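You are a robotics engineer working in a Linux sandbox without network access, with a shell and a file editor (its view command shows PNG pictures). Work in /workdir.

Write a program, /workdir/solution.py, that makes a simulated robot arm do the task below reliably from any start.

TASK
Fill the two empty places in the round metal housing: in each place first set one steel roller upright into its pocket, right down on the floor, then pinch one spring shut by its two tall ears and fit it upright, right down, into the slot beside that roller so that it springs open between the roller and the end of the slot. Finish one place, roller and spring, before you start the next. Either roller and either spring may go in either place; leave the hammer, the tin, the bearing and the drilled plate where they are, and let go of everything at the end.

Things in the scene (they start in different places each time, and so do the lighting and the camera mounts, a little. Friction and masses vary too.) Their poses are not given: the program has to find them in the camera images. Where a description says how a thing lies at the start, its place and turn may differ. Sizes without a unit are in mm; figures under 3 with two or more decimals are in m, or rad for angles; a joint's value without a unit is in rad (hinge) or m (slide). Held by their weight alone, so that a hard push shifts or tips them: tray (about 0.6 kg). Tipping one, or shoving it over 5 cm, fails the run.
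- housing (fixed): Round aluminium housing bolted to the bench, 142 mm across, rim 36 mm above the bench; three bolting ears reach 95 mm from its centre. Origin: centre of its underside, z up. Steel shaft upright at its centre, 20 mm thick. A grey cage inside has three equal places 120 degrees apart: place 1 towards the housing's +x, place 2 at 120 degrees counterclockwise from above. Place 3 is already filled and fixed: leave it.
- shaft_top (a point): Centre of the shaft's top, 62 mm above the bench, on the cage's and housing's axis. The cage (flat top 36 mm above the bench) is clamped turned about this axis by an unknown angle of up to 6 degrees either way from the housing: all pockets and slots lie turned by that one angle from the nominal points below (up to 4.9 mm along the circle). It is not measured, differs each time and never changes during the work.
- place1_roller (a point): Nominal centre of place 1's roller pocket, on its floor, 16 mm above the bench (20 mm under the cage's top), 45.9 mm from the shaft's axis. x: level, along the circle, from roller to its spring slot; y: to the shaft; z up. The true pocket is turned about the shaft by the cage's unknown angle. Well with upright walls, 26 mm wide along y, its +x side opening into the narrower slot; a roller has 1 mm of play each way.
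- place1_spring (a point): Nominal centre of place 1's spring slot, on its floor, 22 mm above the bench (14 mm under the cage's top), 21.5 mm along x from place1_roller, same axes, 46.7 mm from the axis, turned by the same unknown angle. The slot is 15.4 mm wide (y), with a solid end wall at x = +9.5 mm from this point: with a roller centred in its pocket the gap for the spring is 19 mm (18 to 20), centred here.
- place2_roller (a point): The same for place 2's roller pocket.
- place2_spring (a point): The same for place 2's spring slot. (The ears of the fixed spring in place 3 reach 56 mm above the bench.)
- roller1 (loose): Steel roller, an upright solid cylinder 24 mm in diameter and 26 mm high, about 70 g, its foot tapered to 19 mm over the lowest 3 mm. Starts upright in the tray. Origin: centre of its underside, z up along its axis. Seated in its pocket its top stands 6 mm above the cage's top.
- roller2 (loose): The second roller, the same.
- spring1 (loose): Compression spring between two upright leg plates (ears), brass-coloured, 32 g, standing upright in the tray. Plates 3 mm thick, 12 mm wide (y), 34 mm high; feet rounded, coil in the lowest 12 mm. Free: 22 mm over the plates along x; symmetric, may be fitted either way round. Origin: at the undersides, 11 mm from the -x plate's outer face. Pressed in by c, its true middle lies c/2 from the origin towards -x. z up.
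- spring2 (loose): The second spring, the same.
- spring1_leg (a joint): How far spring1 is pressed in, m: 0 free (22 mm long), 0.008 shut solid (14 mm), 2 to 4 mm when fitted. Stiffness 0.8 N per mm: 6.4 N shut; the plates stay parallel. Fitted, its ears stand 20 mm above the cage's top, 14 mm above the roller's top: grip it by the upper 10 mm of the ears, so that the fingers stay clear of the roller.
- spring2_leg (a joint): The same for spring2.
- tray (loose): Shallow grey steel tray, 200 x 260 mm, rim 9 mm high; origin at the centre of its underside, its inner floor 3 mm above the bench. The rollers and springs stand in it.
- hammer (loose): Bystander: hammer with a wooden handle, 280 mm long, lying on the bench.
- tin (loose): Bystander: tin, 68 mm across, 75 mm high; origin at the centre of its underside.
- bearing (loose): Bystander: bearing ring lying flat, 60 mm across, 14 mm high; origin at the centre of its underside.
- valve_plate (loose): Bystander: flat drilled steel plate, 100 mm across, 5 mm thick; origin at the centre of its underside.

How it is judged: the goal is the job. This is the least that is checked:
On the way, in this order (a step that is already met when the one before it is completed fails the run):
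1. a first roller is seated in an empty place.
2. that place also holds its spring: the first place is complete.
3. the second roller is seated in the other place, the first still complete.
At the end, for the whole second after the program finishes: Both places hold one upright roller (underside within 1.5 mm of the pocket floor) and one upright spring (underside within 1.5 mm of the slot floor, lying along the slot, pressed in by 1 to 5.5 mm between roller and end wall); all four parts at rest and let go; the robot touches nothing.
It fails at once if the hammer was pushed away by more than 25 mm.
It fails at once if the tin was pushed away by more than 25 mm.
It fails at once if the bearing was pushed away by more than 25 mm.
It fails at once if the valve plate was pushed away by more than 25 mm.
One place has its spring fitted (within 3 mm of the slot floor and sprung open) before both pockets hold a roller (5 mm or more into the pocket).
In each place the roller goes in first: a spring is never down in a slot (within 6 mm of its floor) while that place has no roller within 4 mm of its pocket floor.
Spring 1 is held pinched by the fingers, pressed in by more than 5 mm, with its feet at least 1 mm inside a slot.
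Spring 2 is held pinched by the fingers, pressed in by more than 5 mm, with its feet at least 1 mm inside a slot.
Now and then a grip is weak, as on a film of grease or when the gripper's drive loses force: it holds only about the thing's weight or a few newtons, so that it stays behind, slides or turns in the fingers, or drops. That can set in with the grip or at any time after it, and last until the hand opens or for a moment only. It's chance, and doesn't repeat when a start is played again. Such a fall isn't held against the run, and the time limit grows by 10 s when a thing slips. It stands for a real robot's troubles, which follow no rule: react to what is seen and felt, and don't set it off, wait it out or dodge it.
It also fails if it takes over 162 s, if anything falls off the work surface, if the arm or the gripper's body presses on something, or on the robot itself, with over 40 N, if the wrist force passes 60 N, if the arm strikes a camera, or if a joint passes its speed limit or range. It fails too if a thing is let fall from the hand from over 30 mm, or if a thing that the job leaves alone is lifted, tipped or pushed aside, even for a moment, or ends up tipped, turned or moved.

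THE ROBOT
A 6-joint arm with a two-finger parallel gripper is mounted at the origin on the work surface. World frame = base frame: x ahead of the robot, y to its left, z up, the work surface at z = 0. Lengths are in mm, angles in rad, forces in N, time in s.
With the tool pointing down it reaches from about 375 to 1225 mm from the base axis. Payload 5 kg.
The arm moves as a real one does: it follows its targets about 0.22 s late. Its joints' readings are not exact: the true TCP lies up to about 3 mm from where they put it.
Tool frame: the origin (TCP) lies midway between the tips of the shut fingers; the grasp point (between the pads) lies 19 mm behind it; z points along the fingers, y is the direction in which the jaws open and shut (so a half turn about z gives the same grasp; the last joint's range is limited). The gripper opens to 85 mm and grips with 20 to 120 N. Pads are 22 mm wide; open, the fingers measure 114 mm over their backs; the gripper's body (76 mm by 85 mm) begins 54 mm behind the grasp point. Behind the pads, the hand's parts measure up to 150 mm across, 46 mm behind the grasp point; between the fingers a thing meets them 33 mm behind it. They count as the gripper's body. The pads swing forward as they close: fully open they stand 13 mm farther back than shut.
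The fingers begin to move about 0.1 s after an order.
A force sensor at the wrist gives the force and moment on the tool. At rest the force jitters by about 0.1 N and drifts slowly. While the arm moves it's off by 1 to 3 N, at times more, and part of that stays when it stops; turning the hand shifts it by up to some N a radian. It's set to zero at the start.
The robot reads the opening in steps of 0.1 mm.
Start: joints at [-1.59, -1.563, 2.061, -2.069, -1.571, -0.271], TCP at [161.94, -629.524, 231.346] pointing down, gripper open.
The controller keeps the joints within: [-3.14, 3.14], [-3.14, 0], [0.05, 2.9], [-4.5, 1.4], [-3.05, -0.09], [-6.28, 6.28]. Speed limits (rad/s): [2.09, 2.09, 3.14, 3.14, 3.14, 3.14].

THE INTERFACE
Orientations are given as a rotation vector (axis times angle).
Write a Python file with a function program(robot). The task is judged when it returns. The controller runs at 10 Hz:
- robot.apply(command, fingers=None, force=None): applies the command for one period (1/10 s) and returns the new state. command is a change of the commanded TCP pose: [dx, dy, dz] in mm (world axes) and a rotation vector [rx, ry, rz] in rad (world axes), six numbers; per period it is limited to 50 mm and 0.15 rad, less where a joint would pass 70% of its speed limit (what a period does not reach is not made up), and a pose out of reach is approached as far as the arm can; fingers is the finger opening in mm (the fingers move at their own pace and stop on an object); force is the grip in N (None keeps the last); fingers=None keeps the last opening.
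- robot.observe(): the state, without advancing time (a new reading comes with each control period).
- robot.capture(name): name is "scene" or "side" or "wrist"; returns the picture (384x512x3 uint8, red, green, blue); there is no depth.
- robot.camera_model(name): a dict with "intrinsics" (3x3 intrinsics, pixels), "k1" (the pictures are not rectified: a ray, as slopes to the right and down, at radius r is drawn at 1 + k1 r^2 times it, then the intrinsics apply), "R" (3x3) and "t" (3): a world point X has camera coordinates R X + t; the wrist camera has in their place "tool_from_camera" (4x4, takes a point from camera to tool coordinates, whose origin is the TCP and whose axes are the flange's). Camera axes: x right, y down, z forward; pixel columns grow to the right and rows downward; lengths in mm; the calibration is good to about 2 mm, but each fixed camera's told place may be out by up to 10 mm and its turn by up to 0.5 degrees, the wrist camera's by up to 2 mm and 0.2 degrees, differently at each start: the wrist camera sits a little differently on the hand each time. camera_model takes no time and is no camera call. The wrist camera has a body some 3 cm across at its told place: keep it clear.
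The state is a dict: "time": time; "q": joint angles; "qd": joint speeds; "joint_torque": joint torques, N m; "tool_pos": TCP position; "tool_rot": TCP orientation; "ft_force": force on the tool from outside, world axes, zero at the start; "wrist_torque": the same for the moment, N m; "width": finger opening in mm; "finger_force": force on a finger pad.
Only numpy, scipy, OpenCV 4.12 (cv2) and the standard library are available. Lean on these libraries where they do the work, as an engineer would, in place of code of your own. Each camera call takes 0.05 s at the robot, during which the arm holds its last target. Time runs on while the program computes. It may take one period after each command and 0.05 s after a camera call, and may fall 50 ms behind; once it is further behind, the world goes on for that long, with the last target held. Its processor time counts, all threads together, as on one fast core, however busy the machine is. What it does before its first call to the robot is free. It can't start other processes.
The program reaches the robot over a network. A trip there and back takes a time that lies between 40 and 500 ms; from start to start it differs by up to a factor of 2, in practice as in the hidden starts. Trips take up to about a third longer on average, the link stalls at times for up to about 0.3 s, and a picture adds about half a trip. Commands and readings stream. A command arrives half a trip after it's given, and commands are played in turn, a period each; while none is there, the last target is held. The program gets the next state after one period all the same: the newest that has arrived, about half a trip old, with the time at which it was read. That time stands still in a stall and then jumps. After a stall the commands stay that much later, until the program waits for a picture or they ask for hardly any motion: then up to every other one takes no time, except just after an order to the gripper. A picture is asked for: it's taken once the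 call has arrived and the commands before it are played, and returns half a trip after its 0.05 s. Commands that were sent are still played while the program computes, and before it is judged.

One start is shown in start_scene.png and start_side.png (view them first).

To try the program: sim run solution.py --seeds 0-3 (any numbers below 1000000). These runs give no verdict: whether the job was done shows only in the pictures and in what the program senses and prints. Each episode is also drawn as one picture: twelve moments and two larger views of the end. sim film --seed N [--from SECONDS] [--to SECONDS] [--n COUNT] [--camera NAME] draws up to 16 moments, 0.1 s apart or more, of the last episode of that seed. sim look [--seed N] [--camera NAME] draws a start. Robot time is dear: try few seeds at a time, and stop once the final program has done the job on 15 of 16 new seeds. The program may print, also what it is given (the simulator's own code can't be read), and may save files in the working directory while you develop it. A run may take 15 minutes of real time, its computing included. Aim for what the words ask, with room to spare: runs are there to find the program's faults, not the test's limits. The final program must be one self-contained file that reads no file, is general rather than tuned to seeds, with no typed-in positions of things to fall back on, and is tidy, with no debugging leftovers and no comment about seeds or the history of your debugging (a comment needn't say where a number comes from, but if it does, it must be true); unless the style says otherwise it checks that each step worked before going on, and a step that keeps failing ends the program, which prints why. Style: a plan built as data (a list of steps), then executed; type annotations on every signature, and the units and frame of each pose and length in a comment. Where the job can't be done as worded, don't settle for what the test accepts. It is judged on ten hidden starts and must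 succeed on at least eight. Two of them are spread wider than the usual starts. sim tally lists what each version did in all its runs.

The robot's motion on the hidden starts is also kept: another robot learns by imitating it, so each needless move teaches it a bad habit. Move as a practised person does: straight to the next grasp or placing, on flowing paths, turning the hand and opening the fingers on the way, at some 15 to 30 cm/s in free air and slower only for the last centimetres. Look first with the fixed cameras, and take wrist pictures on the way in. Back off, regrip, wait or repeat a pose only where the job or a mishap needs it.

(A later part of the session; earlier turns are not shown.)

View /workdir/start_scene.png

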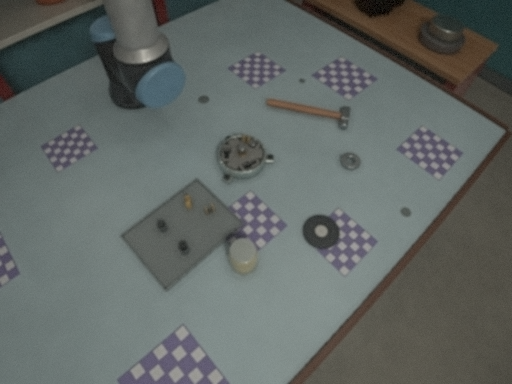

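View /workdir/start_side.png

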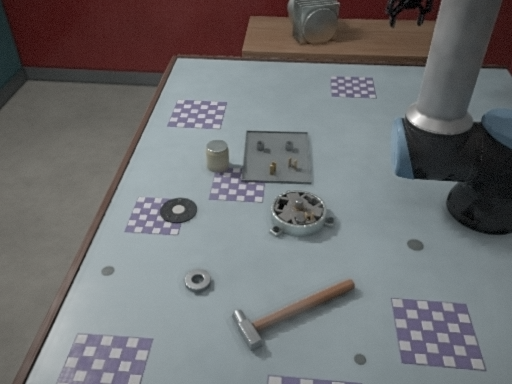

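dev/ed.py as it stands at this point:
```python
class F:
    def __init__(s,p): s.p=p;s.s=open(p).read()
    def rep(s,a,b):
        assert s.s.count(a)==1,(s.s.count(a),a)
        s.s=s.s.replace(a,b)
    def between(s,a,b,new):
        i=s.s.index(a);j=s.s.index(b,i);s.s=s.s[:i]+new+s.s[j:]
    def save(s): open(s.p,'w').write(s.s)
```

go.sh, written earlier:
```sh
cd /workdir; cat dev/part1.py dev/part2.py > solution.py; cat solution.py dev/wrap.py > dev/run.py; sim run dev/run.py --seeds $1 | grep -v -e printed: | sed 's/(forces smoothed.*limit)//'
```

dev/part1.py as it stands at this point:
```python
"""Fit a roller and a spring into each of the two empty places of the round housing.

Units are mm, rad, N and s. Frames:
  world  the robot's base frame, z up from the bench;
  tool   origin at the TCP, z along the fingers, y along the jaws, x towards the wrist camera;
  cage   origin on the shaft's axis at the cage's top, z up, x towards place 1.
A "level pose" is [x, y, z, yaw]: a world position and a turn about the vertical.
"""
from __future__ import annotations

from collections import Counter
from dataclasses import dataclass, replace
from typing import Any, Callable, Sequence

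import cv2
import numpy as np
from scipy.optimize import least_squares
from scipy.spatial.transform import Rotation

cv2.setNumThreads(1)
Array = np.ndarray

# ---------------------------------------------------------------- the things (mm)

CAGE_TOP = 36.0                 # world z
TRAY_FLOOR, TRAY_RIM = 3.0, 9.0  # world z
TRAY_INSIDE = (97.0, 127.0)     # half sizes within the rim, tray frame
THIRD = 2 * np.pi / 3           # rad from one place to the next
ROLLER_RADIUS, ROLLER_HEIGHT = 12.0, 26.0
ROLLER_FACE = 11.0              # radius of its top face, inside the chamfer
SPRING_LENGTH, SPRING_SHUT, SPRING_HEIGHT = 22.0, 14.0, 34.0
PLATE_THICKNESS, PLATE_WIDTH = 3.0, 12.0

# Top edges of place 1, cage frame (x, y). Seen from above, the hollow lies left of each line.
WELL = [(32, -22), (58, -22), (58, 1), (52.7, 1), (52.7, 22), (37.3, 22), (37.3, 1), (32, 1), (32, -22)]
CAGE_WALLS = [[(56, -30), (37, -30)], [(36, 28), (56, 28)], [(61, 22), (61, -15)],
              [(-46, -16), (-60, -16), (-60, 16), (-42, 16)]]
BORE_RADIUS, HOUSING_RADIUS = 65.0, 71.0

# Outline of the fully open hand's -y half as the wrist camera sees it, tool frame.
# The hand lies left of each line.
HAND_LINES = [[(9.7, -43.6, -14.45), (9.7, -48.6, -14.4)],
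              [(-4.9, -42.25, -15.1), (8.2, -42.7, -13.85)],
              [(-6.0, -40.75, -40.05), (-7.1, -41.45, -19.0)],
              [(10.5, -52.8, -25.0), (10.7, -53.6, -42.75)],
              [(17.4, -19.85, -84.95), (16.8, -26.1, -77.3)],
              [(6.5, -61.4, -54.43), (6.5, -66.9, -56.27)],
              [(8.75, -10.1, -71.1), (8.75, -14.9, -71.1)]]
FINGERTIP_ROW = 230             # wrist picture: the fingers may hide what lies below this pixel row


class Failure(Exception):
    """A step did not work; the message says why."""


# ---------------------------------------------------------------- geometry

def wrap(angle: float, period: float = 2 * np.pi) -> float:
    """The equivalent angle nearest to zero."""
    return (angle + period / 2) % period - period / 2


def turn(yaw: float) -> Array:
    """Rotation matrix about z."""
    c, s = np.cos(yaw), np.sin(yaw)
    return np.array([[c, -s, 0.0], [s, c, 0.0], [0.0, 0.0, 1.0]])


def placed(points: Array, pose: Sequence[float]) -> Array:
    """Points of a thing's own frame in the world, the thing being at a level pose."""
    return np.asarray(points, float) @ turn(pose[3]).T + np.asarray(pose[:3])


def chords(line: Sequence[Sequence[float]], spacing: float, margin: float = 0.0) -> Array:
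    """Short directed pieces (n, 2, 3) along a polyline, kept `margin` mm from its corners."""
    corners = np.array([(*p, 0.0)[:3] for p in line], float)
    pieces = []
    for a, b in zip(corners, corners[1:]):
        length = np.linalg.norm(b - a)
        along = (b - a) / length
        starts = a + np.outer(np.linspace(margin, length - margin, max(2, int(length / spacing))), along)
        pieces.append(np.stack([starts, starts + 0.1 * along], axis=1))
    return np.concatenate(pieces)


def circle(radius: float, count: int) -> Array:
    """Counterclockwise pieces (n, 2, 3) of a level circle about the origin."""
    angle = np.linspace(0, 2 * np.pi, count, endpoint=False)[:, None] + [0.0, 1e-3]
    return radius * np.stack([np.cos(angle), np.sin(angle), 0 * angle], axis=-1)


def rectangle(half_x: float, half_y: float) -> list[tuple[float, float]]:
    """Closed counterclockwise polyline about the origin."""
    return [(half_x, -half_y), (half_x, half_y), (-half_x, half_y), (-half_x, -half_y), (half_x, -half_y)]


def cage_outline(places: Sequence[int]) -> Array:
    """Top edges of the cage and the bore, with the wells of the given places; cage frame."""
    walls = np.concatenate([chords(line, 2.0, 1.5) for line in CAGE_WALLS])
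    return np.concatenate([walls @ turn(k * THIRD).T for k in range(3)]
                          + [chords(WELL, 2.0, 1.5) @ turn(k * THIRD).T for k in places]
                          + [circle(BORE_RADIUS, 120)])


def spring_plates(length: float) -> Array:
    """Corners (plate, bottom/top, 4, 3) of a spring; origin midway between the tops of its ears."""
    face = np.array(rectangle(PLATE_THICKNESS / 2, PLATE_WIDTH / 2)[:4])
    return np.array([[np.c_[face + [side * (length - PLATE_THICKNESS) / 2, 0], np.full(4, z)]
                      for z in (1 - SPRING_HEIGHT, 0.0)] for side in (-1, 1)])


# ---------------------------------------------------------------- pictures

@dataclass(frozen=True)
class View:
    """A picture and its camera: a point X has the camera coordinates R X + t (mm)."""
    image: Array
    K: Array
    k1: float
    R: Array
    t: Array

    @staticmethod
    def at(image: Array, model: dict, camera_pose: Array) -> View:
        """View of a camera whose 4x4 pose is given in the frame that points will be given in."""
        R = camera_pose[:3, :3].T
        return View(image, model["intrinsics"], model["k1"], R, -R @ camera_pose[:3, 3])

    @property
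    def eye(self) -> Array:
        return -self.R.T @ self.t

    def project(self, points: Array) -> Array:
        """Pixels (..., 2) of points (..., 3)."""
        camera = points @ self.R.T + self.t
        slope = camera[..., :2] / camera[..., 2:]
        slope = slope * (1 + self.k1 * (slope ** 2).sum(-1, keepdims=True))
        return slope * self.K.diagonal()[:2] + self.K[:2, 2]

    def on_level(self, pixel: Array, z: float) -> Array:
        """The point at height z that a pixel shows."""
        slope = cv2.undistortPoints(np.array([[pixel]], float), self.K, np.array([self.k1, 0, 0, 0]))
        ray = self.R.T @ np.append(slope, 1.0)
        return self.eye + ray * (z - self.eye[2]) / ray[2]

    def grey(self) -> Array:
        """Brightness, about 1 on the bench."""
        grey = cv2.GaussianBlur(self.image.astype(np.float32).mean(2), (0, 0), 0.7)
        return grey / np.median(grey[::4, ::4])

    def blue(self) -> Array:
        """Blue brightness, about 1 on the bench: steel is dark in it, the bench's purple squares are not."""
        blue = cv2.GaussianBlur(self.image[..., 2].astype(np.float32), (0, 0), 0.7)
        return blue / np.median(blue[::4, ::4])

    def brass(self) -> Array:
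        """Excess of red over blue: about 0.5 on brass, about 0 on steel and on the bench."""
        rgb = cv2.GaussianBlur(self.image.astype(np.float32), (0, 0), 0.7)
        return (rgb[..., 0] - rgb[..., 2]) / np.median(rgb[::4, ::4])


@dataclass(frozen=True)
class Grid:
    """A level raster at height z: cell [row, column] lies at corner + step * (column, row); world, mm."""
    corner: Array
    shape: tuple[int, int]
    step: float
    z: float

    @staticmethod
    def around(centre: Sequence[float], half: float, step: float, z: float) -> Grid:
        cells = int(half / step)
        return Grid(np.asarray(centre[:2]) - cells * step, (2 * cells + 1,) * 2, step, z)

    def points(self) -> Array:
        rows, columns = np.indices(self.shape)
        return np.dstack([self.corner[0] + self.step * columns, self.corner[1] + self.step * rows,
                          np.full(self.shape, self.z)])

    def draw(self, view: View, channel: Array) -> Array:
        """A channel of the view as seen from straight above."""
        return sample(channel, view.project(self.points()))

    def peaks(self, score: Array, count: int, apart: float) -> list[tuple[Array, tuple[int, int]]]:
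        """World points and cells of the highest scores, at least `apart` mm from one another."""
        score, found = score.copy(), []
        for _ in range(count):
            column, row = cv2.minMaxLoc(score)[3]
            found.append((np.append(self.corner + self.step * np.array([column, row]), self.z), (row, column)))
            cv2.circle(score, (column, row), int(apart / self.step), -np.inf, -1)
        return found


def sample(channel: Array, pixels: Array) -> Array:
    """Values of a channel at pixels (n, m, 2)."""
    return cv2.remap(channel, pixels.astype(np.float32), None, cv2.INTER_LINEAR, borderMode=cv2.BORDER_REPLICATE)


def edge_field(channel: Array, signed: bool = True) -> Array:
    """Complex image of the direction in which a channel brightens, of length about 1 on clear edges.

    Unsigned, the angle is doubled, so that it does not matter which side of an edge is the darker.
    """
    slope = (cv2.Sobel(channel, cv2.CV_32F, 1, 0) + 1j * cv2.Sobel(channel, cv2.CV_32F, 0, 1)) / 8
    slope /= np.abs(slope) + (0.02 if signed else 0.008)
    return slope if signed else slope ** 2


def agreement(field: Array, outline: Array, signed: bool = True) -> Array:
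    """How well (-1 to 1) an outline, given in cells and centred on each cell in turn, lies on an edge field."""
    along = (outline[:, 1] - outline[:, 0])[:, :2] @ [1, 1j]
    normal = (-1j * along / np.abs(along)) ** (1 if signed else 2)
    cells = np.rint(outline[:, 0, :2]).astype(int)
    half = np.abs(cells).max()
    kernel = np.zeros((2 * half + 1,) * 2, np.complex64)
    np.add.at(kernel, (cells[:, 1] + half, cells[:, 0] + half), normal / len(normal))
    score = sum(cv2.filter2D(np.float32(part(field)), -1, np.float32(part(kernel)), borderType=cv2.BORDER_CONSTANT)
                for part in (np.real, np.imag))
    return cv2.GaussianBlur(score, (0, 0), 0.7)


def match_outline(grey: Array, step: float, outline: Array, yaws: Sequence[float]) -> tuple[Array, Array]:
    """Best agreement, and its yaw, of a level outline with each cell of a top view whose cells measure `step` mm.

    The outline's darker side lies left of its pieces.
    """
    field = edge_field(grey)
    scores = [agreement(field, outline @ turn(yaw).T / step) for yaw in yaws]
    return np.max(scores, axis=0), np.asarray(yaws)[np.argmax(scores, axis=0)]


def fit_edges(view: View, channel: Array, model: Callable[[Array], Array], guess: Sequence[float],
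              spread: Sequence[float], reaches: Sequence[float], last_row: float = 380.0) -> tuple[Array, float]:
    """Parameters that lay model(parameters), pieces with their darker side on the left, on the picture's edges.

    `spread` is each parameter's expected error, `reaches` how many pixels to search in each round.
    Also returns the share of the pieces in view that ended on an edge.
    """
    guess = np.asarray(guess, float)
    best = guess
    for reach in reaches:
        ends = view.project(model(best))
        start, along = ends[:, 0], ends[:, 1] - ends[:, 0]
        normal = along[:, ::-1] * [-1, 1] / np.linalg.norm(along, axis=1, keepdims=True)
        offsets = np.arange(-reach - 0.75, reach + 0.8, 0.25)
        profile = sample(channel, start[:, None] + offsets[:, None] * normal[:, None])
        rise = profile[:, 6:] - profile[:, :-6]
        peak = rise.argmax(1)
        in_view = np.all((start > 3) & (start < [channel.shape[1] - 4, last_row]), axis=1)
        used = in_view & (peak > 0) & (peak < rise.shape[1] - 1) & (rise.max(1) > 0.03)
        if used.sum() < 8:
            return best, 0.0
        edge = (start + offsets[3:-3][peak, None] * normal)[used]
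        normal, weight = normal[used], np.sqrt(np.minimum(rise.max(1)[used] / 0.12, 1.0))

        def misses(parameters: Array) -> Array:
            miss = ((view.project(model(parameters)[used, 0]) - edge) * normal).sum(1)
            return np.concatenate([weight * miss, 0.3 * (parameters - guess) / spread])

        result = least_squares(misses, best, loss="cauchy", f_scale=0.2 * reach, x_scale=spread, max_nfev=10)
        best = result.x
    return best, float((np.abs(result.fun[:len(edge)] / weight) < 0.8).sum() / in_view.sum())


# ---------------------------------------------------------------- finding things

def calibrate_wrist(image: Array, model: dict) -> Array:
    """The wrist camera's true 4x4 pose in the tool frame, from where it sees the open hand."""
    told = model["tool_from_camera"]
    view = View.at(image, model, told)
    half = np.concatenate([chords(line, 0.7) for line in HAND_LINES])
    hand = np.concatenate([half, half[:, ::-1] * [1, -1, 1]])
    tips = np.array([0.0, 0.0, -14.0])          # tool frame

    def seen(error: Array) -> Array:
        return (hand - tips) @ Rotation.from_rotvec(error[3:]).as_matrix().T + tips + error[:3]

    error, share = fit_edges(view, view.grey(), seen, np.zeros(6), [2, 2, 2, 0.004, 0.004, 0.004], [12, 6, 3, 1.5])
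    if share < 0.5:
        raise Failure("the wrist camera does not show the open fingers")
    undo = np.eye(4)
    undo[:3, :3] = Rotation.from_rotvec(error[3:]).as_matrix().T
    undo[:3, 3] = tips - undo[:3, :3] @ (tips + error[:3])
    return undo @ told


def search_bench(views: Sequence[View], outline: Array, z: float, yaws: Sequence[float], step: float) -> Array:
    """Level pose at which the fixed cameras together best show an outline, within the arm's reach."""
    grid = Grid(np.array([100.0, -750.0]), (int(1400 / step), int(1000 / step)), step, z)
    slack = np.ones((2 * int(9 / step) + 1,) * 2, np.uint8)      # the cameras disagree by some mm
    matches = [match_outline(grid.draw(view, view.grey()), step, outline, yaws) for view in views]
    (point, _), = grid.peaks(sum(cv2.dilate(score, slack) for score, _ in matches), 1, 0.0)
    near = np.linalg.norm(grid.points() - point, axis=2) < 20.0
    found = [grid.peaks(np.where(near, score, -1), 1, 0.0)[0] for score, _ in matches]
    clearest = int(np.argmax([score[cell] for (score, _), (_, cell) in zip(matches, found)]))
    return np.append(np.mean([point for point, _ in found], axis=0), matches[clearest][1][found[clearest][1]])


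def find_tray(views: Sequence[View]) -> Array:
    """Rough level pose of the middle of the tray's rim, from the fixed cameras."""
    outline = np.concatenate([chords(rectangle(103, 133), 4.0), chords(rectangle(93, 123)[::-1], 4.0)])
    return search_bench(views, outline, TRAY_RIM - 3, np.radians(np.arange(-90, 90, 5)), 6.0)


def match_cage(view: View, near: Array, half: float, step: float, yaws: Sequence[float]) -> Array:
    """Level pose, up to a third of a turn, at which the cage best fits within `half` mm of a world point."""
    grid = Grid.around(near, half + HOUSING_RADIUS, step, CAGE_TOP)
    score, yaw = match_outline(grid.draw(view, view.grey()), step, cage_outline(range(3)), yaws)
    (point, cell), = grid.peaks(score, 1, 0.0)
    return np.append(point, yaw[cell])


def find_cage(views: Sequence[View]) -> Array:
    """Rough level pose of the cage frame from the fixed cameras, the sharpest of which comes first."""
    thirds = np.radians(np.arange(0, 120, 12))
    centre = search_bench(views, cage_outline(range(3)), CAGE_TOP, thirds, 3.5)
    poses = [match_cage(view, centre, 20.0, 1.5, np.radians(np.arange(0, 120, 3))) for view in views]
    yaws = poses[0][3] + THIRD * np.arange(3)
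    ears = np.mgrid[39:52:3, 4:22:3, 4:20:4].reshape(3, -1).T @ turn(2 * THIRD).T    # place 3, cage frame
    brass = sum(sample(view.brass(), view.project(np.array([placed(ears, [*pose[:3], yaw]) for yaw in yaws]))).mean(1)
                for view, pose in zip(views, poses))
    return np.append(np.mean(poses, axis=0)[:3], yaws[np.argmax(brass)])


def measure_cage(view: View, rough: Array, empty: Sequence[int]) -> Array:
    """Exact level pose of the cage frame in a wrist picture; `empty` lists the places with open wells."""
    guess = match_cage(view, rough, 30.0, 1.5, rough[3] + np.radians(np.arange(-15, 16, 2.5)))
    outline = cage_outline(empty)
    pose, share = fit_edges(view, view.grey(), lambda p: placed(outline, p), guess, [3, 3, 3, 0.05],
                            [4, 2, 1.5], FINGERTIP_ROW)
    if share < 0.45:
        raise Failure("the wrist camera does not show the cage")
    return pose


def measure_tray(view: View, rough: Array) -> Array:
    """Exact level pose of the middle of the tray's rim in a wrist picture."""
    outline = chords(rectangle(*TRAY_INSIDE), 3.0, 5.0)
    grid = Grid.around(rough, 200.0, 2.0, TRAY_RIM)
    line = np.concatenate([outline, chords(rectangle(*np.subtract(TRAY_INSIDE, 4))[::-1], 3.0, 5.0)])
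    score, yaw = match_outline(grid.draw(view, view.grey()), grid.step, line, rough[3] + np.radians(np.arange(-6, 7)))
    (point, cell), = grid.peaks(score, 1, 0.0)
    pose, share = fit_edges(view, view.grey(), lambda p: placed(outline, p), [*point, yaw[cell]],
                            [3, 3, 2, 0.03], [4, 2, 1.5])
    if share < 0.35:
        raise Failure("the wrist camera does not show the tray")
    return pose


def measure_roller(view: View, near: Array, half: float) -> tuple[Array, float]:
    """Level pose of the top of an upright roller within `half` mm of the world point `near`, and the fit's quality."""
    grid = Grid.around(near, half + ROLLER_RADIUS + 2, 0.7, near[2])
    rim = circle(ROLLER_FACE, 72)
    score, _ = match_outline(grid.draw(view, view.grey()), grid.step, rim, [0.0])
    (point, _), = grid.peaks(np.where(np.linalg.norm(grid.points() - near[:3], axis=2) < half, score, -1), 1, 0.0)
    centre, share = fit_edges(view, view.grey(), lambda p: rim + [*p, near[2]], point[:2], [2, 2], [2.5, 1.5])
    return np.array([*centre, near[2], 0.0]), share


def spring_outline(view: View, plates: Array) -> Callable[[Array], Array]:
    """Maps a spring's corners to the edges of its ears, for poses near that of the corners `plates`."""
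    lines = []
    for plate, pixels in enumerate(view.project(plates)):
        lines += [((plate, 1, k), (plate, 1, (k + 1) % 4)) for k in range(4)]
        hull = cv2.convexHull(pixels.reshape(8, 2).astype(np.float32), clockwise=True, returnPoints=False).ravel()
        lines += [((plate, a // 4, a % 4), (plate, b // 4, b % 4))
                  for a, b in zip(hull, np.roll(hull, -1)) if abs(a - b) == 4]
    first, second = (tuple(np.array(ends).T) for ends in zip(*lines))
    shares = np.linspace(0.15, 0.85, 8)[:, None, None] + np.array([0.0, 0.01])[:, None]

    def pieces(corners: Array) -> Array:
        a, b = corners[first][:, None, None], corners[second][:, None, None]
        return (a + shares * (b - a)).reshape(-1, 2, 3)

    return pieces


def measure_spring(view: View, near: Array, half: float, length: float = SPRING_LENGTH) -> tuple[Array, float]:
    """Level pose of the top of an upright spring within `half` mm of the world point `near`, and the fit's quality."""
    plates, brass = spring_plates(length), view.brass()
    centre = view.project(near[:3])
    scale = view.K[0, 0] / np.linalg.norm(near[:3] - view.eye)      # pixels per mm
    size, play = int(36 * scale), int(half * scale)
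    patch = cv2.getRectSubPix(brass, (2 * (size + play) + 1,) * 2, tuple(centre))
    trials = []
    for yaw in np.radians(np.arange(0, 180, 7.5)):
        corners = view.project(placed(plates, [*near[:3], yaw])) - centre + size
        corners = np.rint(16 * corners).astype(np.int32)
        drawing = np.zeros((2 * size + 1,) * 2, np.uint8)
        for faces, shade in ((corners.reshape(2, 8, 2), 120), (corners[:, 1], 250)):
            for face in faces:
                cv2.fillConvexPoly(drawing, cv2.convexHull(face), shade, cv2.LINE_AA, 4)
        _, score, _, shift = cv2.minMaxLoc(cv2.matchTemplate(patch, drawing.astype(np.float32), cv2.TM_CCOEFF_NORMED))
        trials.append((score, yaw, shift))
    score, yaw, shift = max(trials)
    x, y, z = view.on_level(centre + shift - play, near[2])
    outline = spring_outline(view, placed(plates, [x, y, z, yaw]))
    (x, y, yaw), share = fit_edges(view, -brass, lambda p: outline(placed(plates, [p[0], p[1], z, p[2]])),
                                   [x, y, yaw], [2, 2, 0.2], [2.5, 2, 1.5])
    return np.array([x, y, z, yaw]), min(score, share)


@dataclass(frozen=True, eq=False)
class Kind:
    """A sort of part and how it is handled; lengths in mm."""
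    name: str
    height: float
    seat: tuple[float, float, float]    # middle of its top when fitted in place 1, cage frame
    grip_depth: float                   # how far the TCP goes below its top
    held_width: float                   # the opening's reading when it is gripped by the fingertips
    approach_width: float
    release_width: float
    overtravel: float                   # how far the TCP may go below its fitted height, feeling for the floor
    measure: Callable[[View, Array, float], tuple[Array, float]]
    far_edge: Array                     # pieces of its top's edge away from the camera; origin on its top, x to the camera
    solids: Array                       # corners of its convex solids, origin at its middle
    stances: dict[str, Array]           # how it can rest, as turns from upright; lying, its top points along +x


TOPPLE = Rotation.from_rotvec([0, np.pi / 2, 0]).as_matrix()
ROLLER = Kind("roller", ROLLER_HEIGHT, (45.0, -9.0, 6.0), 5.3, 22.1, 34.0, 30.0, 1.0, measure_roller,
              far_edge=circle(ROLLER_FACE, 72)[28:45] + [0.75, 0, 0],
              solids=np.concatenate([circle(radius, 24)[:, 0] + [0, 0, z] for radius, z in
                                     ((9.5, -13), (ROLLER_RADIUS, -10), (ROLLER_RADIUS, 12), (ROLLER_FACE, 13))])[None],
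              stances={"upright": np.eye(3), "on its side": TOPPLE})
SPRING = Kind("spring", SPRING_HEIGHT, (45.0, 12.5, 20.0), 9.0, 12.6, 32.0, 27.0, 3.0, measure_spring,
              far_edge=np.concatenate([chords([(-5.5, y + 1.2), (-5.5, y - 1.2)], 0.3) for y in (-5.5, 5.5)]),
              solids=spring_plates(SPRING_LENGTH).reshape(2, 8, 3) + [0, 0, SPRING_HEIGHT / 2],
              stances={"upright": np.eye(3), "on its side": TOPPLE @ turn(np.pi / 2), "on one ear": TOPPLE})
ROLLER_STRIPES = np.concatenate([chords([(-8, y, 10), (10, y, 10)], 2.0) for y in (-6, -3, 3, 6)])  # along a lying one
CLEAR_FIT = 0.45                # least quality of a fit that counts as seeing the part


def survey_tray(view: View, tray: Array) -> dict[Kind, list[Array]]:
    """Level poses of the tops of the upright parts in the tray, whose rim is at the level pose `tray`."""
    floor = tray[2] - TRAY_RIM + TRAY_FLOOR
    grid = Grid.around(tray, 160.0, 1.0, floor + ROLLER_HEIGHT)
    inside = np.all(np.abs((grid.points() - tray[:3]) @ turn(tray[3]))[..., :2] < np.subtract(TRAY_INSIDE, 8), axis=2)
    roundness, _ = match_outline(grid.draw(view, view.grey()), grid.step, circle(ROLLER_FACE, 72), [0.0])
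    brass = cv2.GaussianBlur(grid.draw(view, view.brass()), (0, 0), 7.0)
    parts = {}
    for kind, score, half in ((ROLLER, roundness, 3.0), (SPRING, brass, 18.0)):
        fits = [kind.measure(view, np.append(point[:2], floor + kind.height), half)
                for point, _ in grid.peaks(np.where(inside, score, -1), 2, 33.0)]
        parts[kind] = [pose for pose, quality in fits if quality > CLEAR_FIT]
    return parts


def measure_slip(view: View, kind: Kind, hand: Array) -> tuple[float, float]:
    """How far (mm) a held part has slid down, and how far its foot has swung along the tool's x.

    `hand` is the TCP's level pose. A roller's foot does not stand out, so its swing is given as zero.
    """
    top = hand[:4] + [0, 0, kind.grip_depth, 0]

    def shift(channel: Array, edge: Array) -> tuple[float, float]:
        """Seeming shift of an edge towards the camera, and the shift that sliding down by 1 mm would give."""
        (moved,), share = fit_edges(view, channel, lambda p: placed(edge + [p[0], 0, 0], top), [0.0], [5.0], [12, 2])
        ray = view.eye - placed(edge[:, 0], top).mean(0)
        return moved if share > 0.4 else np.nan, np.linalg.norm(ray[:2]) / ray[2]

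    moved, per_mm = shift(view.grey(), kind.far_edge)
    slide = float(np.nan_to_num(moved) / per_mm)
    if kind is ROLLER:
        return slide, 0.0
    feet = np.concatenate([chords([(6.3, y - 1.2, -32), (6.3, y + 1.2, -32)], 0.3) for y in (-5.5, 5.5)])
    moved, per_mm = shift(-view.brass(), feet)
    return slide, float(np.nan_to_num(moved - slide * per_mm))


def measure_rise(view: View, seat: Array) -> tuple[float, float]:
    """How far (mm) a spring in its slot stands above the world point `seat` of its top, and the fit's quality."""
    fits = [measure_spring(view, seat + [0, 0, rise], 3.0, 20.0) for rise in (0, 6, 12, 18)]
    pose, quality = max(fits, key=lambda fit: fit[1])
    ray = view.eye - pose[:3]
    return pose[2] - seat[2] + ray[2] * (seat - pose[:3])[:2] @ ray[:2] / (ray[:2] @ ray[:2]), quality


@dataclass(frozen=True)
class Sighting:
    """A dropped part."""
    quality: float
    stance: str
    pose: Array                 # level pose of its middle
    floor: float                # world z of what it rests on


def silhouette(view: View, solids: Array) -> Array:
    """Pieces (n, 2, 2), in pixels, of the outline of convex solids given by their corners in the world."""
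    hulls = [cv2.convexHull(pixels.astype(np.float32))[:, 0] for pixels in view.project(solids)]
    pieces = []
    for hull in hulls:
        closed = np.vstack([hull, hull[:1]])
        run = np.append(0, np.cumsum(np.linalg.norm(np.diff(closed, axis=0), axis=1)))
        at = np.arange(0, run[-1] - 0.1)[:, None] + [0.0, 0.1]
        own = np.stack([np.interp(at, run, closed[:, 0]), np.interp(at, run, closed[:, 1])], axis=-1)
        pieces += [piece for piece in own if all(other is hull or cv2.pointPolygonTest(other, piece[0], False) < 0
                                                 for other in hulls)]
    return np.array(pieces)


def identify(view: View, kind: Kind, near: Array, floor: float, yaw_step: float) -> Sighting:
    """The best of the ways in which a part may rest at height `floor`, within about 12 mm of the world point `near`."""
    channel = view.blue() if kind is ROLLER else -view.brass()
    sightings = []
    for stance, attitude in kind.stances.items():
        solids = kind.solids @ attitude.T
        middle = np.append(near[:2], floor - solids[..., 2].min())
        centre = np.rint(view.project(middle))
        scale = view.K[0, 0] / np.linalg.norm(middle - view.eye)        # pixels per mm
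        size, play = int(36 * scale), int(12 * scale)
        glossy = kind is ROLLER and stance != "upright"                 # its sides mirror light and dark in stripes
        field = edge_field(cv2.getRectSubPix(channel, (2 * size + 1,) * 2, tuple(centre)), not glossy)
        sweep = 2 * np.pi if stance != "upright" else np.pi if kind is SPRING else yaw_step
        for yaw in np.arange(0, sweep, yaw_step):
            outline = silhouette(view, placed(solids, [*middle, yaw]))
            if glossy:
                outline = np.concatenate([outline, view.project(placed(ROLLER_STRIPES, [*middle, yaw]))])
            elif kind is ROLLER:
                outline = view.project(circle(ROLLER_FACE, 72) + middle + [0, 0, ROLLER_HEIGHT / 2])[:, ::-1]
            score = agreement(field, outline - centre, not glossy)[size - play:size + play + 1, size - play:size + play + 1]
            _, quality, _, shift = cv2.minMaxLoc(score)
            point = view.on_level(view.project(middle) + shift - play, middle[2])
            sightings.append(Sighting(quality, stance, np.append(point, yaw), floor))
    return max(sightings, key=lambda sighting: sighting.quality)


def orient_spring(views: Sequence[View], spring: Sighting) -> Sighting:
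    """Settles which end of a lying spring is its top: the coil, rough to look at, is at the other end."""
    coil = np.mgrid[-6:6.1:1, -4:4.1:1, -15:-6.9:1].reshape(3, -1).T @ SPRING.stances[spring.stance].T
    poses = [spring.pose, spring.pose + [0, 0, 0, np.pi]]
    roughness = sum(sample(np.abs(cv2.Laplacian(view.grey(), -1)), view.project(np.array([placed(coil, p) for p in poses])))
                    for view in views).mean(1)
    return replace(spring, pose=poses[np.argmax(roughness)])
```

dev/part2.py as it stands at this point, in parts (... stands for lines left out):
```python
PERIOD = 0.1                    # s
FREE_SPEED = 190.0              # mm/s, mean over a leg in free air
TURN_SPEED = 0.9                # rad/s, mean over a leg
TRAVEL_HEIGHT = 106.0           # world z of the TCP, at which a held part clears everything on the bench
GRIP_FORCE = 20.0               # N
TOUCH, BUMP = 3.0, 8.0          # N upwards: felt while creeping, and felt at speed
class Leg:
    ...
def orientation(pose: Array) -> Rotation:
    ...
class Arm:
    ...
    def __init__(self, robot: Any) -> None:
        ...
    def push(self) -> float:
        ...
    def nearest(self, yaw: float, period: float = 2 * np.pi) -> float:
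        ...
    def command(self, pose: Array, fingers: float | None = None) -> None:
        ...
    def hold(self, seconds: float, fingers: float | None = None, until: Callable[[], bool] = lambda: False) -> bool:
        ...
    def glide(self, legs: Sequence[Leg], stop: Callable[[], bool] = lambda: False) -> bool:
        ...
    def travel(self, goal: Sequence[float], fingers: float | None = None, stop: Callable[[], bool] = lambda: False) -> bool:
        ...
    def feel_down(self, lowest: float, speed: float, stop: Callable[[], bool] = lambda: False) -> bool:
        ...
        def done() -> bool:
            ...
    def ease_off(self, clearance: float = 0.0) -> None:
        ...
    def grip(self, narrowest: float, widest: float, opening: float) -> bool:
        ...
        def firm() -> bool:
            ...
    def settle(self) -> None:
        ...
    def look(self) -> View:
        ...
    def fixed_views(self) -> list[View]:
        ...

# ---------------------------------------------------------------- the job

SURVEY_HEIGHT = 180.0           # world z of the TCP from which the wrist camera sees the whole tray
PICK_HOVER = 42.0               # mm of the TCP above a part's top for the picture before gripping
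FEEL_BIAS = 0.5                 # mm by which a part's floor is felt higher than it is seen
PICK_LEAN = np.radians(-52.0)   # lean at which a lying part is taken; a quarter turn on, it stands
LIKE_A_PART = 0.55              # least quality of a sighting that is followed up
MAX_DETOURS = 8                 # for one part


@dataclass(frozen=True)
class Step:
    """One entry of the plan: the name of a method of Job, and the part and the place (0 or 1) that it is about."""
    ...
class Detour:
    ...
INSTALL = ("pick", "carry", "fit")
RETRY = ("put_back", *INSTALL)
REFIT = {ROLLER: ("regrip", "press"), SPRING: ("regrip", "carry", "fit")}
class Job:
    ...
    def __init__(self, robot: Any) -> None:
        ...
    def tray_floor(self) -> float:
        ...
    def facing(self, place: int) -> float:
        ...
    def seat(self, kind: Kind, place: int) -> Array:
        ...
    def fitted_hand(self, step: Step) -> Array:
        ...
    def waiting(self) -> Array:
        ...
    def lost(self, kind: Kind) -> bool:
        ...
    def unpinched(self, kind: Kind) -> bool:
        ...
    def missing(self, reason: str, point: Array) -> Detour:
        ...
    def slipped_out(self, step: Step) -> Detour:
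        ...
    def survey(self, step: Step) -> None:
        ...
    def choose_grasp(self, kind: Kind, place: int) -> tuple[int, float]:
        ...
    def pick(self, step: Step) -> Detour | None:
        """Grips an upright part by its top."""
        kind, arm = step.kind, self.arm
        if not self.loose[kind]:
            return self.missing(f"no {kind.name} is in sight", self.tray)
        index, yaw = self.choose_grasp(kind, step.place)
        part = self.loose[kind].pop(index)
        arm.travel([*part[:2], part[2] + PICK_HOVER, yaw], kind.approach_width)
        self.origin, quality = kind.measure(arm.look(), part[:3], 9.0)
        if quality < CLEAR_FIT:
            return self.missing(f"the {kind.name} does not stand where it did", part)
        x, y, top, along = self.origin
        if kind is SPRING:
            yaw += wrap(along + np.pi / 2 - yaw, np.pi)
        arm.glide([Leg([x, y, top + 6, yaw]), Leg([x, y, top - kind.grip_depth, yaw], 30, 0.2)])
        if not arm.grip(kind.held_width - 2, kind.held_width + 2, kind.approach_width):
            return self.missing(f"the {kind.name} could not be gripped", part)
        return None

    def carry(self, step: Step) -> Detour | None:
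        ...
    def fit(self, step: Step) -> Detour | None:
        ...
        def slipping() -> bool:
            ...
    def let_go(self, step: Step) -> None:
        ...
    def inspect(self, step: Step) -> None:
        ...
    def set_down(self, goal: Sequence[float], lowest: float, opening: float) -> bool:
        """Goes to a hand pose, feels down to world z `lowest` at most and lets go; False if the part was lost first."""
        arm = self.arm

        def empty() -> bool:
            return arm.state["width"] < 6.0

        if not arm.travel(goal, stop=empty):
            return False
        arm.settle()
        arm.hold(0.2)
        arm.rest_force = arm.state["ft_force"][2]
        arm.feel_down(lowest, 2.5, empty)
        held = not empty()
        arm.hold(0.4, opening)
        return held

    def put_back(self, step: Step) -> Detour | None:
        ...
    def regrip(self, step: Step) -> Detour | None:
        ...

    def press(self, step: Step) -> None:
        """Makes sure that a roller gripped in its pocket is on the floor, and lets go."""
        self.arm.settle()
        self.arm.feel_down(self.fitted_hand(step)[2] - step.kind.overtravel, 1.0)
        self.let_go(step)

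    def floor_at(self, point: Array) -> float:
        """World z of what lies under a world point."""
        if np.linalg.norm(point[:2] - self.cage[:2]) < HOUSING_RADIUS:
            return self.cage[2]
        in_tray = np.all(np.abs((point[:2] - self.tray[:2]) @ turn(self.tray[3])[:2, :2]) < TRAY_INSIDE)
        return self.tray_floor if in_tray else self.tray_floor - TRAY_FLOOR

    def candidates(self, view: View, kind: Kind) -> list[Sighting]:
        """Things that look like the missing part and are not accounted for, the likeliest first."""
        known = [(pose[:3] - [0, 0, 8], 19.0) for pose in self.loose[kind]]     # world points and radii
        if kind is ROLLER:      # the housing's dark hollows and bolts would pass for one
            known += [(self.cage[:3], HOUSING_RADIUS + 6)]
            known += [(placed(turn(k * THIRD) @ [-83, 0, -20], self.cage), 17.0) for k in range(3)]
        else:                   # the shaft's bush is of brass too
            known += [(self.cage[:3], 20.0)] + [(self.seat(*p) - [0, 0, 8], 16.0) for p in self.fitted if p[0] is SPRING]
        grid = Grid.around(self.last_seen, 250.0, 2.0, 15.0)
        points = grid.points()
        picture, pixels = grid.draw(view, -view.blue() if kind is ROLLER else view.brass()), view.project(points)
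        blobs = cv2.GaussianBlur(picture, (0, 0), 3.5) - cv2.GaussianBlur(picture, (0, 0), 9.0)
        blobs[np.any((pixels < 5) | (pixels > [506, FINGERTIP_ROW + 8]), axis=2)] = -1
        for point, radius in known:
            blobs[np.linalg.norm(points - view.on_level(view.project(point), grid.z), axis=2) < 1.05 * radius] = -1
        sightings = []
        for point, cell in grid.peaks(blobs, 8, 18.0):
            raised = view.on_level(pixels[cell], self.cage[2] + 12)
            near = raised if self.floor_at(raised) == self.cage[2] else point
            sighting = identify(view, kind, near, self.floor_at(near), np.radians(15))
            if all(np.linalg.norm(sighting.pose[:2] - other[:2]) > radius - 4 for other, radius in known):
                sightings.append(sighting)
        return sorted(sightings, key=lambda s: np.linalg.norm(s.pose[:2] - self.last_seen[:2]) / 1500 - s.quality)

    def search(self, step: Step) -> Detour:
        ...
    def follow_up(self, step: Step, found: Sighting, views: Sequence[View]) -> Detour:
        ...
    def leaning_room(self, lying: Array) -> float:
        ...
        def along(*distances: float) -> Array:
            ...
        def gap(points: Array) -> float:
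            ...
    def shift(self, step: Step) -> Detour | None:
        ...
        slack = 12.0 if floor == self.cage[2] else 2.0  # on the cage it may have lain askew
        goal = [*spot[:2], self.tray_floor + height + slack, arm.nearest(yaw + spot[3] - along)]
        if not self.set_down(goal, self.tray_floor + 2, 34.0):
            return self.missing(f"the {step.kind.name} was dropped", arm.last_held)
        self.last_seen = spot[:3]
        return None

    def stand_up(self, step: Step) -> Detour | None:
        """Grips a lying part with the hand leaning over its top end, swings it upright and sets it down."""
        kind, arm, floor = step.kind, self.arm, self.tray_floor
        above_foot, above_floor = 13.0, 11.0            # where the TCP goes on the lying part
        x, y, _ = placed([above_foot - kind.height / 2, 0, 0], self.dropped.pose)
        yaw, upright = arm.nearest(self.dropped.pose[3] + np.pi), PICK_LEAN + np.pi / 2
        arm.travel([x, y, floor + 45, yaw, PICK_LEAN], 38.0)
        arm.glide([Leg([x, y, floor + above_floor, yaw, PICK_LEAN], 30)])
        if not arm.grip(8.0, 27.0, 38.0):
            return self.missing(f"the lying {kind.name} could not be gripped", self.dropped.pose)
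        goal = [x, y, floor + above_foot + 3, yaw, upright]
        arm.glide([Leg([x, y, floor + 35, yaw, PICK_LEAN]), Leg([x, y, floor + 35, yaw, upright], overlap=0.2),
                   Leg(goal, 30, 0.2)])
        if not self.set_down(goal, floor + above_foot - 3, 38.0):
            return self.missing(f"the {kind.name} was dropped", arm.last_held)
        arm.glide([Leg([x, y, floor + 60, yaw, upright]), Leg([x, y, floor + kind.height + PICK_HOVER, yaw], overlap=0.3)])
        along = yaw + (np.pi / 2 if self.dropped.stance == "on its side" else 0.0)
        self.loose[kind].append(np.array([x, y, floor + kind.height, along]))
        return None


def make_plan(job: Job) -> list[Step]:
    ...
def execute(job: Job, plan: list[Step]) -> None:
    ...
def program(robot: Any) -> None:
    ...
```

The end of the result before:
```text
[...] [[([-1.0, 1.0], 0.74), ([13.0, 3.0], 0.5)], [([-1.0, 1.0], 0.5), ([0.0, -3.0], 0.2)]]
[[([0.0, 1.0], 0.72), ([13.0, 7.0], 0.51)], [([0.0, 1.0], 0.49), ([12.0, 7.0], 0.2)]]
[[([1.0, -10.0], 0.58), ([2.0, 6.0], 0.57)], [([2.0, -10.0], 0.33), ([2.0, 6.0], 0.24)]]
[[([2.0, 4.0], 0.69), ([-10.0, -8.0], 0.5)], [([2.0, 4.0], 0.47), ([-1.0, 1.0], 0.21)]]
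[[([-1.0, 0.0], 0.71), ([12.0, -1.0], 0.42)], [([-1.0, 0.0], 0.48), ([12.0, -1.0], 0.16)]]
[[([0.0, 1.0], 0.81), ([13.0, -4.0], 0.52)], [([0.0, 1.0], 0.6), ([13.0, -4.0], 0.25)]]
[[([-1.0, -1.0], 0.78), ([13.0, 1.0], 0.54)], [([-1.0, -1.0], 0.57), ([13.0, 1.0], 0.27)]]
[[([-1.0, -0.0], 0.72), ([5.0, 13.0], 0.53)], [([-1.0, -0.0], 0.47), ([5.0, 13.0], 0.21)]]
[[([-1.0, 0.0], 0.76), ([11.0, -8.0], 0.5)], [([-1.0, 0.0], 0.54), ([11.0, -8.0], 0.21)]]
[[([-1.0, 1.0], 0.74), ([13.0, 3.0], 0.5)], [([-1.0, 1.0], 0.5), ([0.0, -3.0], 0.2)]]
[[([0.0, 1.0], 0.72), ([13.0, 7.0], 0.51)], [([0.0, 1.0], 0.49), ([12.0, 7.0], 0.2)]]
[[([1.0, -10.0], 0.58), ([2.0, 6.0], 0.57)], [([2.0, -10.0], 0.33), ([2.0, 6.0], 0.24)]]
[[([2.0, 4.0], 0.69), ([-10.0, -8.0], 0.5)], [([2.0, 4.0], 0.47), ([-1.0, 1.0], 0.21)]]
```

```bash
cd /workdir; python3 - <<'E'
import sys;sys.path.insert(0,'dev')
from ed import F
f=F('dev/part1.py')
f.rep("sightings.append(Sighting(quality, stance,","sightings.append(Sighting(quality * (1.3 if glossy else 1.0), stance,")
f.rep('''def measure_roller(''','''def roller_likeness(view: View, grid: Grid) -> Array:
    """For each cell, how much it looks like the middle of an upright roller's top: round, and darker than a shadow."""
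    grey = grid.draw(view, view.grey())
    roundness = agreement(edge_field(grey), circle(ROLLER_FACE / grid.step, 72))
    return roundness - 0.7 * cv2.GaussianBlur(grey, (0, 0), 5.0 / grid.step)


def measure_roller(''')
f.rep('''    score, _ = match_outline(grid.draw(view, view.grey()), grid.step, rim, [0.0])
    (point, _), = grid.peaks(np.where(np.linalg.norm(grid.points() - near[:3], axis=2) < half, score, -1), 1, 0.0)
''','''    within = np.linalg.norm(grid.points() - near[:3], axis=2) < half
    (point, _), = grid.peaks(np.where(within, roller_likeness(view, grid), -np.inf), 1, 0.0)
''')
f.rep('''    roundness, _ = match_outline(grid.draw(view, view.grey()), grid.step, circle(ROLLER_FACE, 72), [0.0])
    brass''','    brass')
f.rep("((ROLLER, roundness, 3.0)","((ROLLER, roller_likeness(view, grid), 3.0)")
f.rep("np.where(inside, score, -1)","np.where(inside, score, -np.inf)")
f.save()
f=F('dev/part2.py')
f.rep("part[:3], 9.0)","part[:3], 14.0)")
f.rep("LIKE_A_PART = 0.55 ","LIKE_A_PART = 0.48 ")
f.rep("arm.feel_down(lowest, 2.5, empty)","arm.feel_down(lowest, 1.8, empty)")
f.rep("above_foot + 3, yaw","above_foot + 4, yaw")
f.rep('''        picture, pixels = grid.draw(view, -view.blue() if kind is ROLLER else view.brass()), view.project(points)
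''','''        picture, pixels = grid.draw(view, view.blue() if kind is ROLLER else view.brass()), view.project(points)
        if kind is ROLLER:      # dark, once its highlights are taken out
            picture = -cv2.morphologyEx(picture, cv2.MORPH_OPEN, np.ones((7, 7), np.uint8))
''')
f.rep("grid.peaks(blobs, 8, 18.0)","grid.peaks(blobs, 10, 22.0)")
f.between("    def shift(","    def stand_up(",'''    def grasp_from_above(self, kind: Kind) -> tuple[float, float, float]:
        """Yaw, opening and world z of the TCP for the dropped part that keep the fingers off what is around it."""
        part = self.dropped
        corners = (kind.solids @ kind.stances[part.stance].T).reshape(-1, 3)
        discs = [(point, 13.0) for point in self.waiting()]     # world (x, y) and radius of obstacles
        if part.floor == self.cage[2]:
            discs += [(self.cage[:2], 10.0)] + [(self.seat(*p)[:2], 11.0) for p in self.fitted if p[0] is SPRING]
        else:
            discs += [(self.cage[:2], HOUSING_RADIUS)] + [(point[:2], 13.0) for point in self.bolts()]
        options = []
        for preference, jaws in enumerate((0, 1) if part.stance != "upright" else (1, 0)):     # axis in the part's frame
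            opening, yaw = np.ptp(corners[:, jaws]) + 10, part.pose[3] + (1 - jaws) * np.pi / 2
            tips = placed([[x, side * (opening / 2 + y), 0] for x in (-11, 0, 11) for y in (0, 5, 10) for side in (-1, 1)],
                          [*part.pose[:3], yaw])[:, :2]
            room = min(np.linalg.norm(tips - centre, axis=1).min() - radius for centre, radius in discs)
            past_rim = (np.abs((tips - self.tray[:2]) @ turn(self.tray[3])[:2, :2]) - TRAY_INSIDE).max(1)
            on_rim = bool(np.any(np.abs(past_rim - 1.5) < 6))
            z = part.floor + (8.0 if part.floor == self.cage[2] else 4.0)       # a fitted roller stands out by 6
            options.append((min(room, 3.0) - on_rim + 0.5 * preference, self.arm.nearest(yaw, np.pi), opening,
                            max(z, self.tray[2] + 1.5) if on_rim else z))
        return max(options)[1:]

    def shift(self, step: Step) -> Detour | None:
        """Moves the dropped part, as it lies, to where the tray has room for standing it up."""
        arm, (x, y, _, along), floor = self.arm, self.dropped.pose, self.dropped.floor
        spots = [np.append(placed([u, v, 0], self.tray), yaw) for u in np.arange(-54, 55, 18)
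                 for v in np.arange(-84, 85, 21) for yaw in np.arange(0, 2 * np.pi, np.pi / 12)]
        spot = max(spots, key=lambda pose: min(self.leaning_room(pose), 12) - abs(wrap(pose[3] - along)))
        if self.leaning_room(spot) < 0:
            raise Failure(f"there is no room to stand the {step.kind.name} up")
        yaw, opening, z = self.grasp_from_above(step.kind)
        arm.travel([x, y, floor + 42, yaw], opening)
        if not arm.glide([Leg([x, y, z + 5, yaw], 20), Leg([x, y, z, yaw], 6, 0.3)], lambda: arm.push > BUMP):
            arm.ease_off(1.5)
        height = arm.pose[2] - floor
        if not arm.grip(8.0, opening - 4, opening):
            return self.missing(f"the dropped {step.kind.name} could not be gripped", self.dropped.pose)
        slack = 10.0 if floor == self.cage[2] else 2.0  # on the cage it may have lain askew
        goal = [*spot[:2], self.tray_floor + height + slack, arm.nearest(yaw + spot[3] - along)]
        if not self.set_down(goal, self.tray_floor + 2, opening):
            return self.missing(f"the {step.kind.name} was dropped", arm.last_held)
        self.last_seen = spot[:3]
        return None

''')
f.rep('''            known += [(self.cage[:3], HOUSING_RADIUS + 6)]
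            known += [(placed(turn(k * THIRD) @ [-83, 0, -20], self.cage), 17.0) for k in range(3)]
''','''            known += [(self.cage[:3], HOUSING_RADIUS + 4)] + [(point, 19.0) for point in self.bolts()]
''')
f.rep('''    def floor_at(''','''    def bolts(self) -> Array:
        """World points of the housing's bolting ears, to within the cage's unknown turn."""
        return placed([turn(k * THIRD) @ [-83, 0, -20] for k in range(3)], self.cage)

    def floor_at(''')
f.save()
E
echo '{"434967":[["carry","roller",1,12],["fit","spring",1,4]],"429632":[["fit","roller",1,1],["carry","roller",3,11]],"454840":[["fit","spring",1,1],["fit","roller",2,3],["carry","spring",3,17]]}' > dev/drops.json; bash dev/go.sh 3-5
```

```text
seed 3: ran (64.53 s, 2.86 s of it while the program computed)
  peaks : {'wrist_N': 25.56, 'joint_speed': 0.47}
    key 434967
      inject carry roller [ 530.96 -278.91   57.91]
       fit roller dz 31.66 F 0.0 []
    Place 2: the roller was dropped.
      > search t=15.4 pic 6
       cand [(0.63, 'on its side', [523.0, -82.0]), (0.48, 'upright', [493.0, -210.0]), (0.53, 'upright', [619.0, -54.0])]
       found Sighting(quality=0.5191856682300567, stance='on its side', pose=array([522.26, -81.88,  11.85,   1.75]), floor=np.float64(-0.15355149554952696))
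    Place 2: the roller has to be moved before it can be stood up.
      > shift t=21.4 pic 8
      > search t=33.1 pic 8
       cand [(0.62, 'upright', [574.0, -238.0]), (0.52, 'upright', [543.0, -349.0]), (0.48, 'upright', [496.0, -210.0])]
       found Sighting(quality=0.599635124206543, stance='upright', pose=array([ 572.75, -239.25,   15.85,    0.  ]), floor=np.float64(2.846448504450473))
    Place 2: the roller was found upright.
    Place 2: the roller does not stand where it did.
      > search t=41.6 pic 11
       cand [(0.64, 'upright', [574.0, -242.0]), (0.57, 'upright', [500.0, -213.0]), (0.48, 'upright', [542.0, -353.0])]
       found Sighting(quality=0.62276291847229, stance='upright', pose=array([ 573.02, -240.47,   15.85,    0.  ]), floor=np.float64(2.846448504450473))
    Place 2: the roller was found upright.
    Place 2: the roller does not stand where it did.
      > search t=49.4 pic 14
       cand [(0.63, 'upright', [575.0, -243.0]), (0.6, 'upright', [501.0, -213.0]), (0.54, 'upright', [588.0, -72.0])]
       found Sighting(quality=0.6260706782341003, stance='upright', pose=array([ 572.93, -242.08,   15.85,    0.  ]), floor=np.float64(2.846448504450473))
    Place 2: the roller was found upright.
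    Place 2: the roller does not stand where it did.
      > search t=57.3 pic 17
       cand [(0.64, 'upright', [575.0, -244.0]), (0.62, 'upright', [500.0, -214.0]), (0.55, 'upright', [612.0, -60.0])]
       found Sighting(quality=0.6316930055618286, stance='upright', pose=array([ 572.35, -241.35,   15.85,    0.  ]), floor=np.float64(2.846448504450473))
    Stopped: too many tries in place 2: the roller was found upright.
seed 4: ran (159.5 s, 3.14 s of it while the program computed)
  peaks : {'wrist_N': 29.16, 'joint_speed': 0.58}
    key 429632
      inject fit roller [468.45  52.   106.02]
       fit roller dz 31.51 F 0.0 []
    Place 1: the roller fell on the edge of its pocket.
      > regrip t=16.5 pic 6
      > put_back t=19.6 pic 6
       fit roller dz 0.31 F 12.6 [[-0.23, 0.0]]
       fit spring dz 0.53 F 12.5 [[-0.28, 0.0]]
      inject carry roller [ 499.25 -228.31   58.09]
    Place 2: the roller was dropped.
      > search t=58.7 pic 11
       cand [(0.69, 'on its side', [525.0, -87.0]), (0.55, 'upright', [572.0, -150.0]), (0.41, 'upright', [468.0, -40.0])]
       found Sighting(quality=0.7444164276123048, stance='on its side', pose=array([525.79, -88.09,  15.08,   0.96]), floor=np.float64(3.076743426221885))
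    Place 2: the roller has to be moved before it can be stood up.
      > shift t=65.0 pic 13
      > search t=78.2 pic 13
       cand [(0.61, 'on its side', [527.0, -120.0]), (0.54, 'upright', [575.0, -147.0]), (0.39, 'upright', [476.0, -36.0])]
       found Sighting(quality=0.6674518704414368, stance='on its side', pose=array([ 523.72, -118.55,   15.08,    1.31]), floor=np.float64(3.076743426221885))
    Place 2: the roller has to be moved before it can be stood up.
      > shift t=84.0 pic 15
      > search t=96.5 pic 15
       cand [(0.69, 'on its side', [529.0, -119.0]), (0.5, 'upright', [585.0, -156.0]), (0.38, 'upright', [473.0, -43.0])]
       found Sighting(quality=0.6749472498893738, stance='on its side', pose=array([ 534.58, -119.48,   15.08,    1.31]), floor=np.float64(3.076743426221885))
    Place 2: the roller has to be moved before it can be stood up.
      > shift t=102.1 pic 17
      > search t=114.8 pic 17
       cand [(0.65, 'on its side', [525.0, -116.0]), (0.53, 'upright', [575.0, -147.0]), (0.41, 'upright', [476.0, -37.0])]
       found Sighting(quality=0.6408918261528015, stance='on its side', pose=array([ 524.57, -115.53,   15.08,    4.45]), floor=np.float64(3.076743426221885))
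    Place 2: the roller lies on its side.
      > stand_up t=120.5 pic 19
       fit roller dz 0.41 F 16.7 [[-2.34, 0.0]]
       fit spring dz 0.66 F 12.7 [[-0.02, -0.15]]
      > inspect t=155.6 pic 23
    Both places are filled.
seed 5: stopped at 56.68 s: the force at the wrist passed 60 N (56.68 s, 3.17 s of it while the program computed)
  peaks : {'wrist_N': 60.49, 'joint_speed': 0.53}
    key 454840
       fit roller dz 0.71 F 13.1 [[0.45, 0.0]]
      inject fit spring [656.16 121.02 106.02]
       fit spring dz 18.94 F 0.0 [[0.45, 0.0]]
    Place 2: the spring slipped into its well.
      > regrip t=30.0 pic 8
    Place 2: the spring is not in its well.
      > search t=36.5 pic 9
       cand [(0.47, 'on one ear', [658.0, 211.0]), (0.44, 'on one ear', [657.0, 213.0]), (0.44, 'on one ear', [563.0, 416.0])]
       cand [(0.48, 'on one ear', [662.0, 213.0]), (0.48, 'upright', [659.0, 216.0]), (0.45, 'on one ear', [560.0, 416.0])]
       found Sighting(quality=0.4971810579299927, stance='upright', pose=array([657.14, 215.91,  51.17,   2.27]), floor=np.float64(35.170610621627276))
    Place 2: the spring has to be moved before it can be stood up.
      > shift t=48.0 pic 12
seed 3 drawn, picture: /workdir/pics/film_48_3.png
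seed 4 drawn, picture: /workdir/pics/film_48_4.png
seed 5 drawn, picture: /workdir/pics/film_48_5.png
3 run
```

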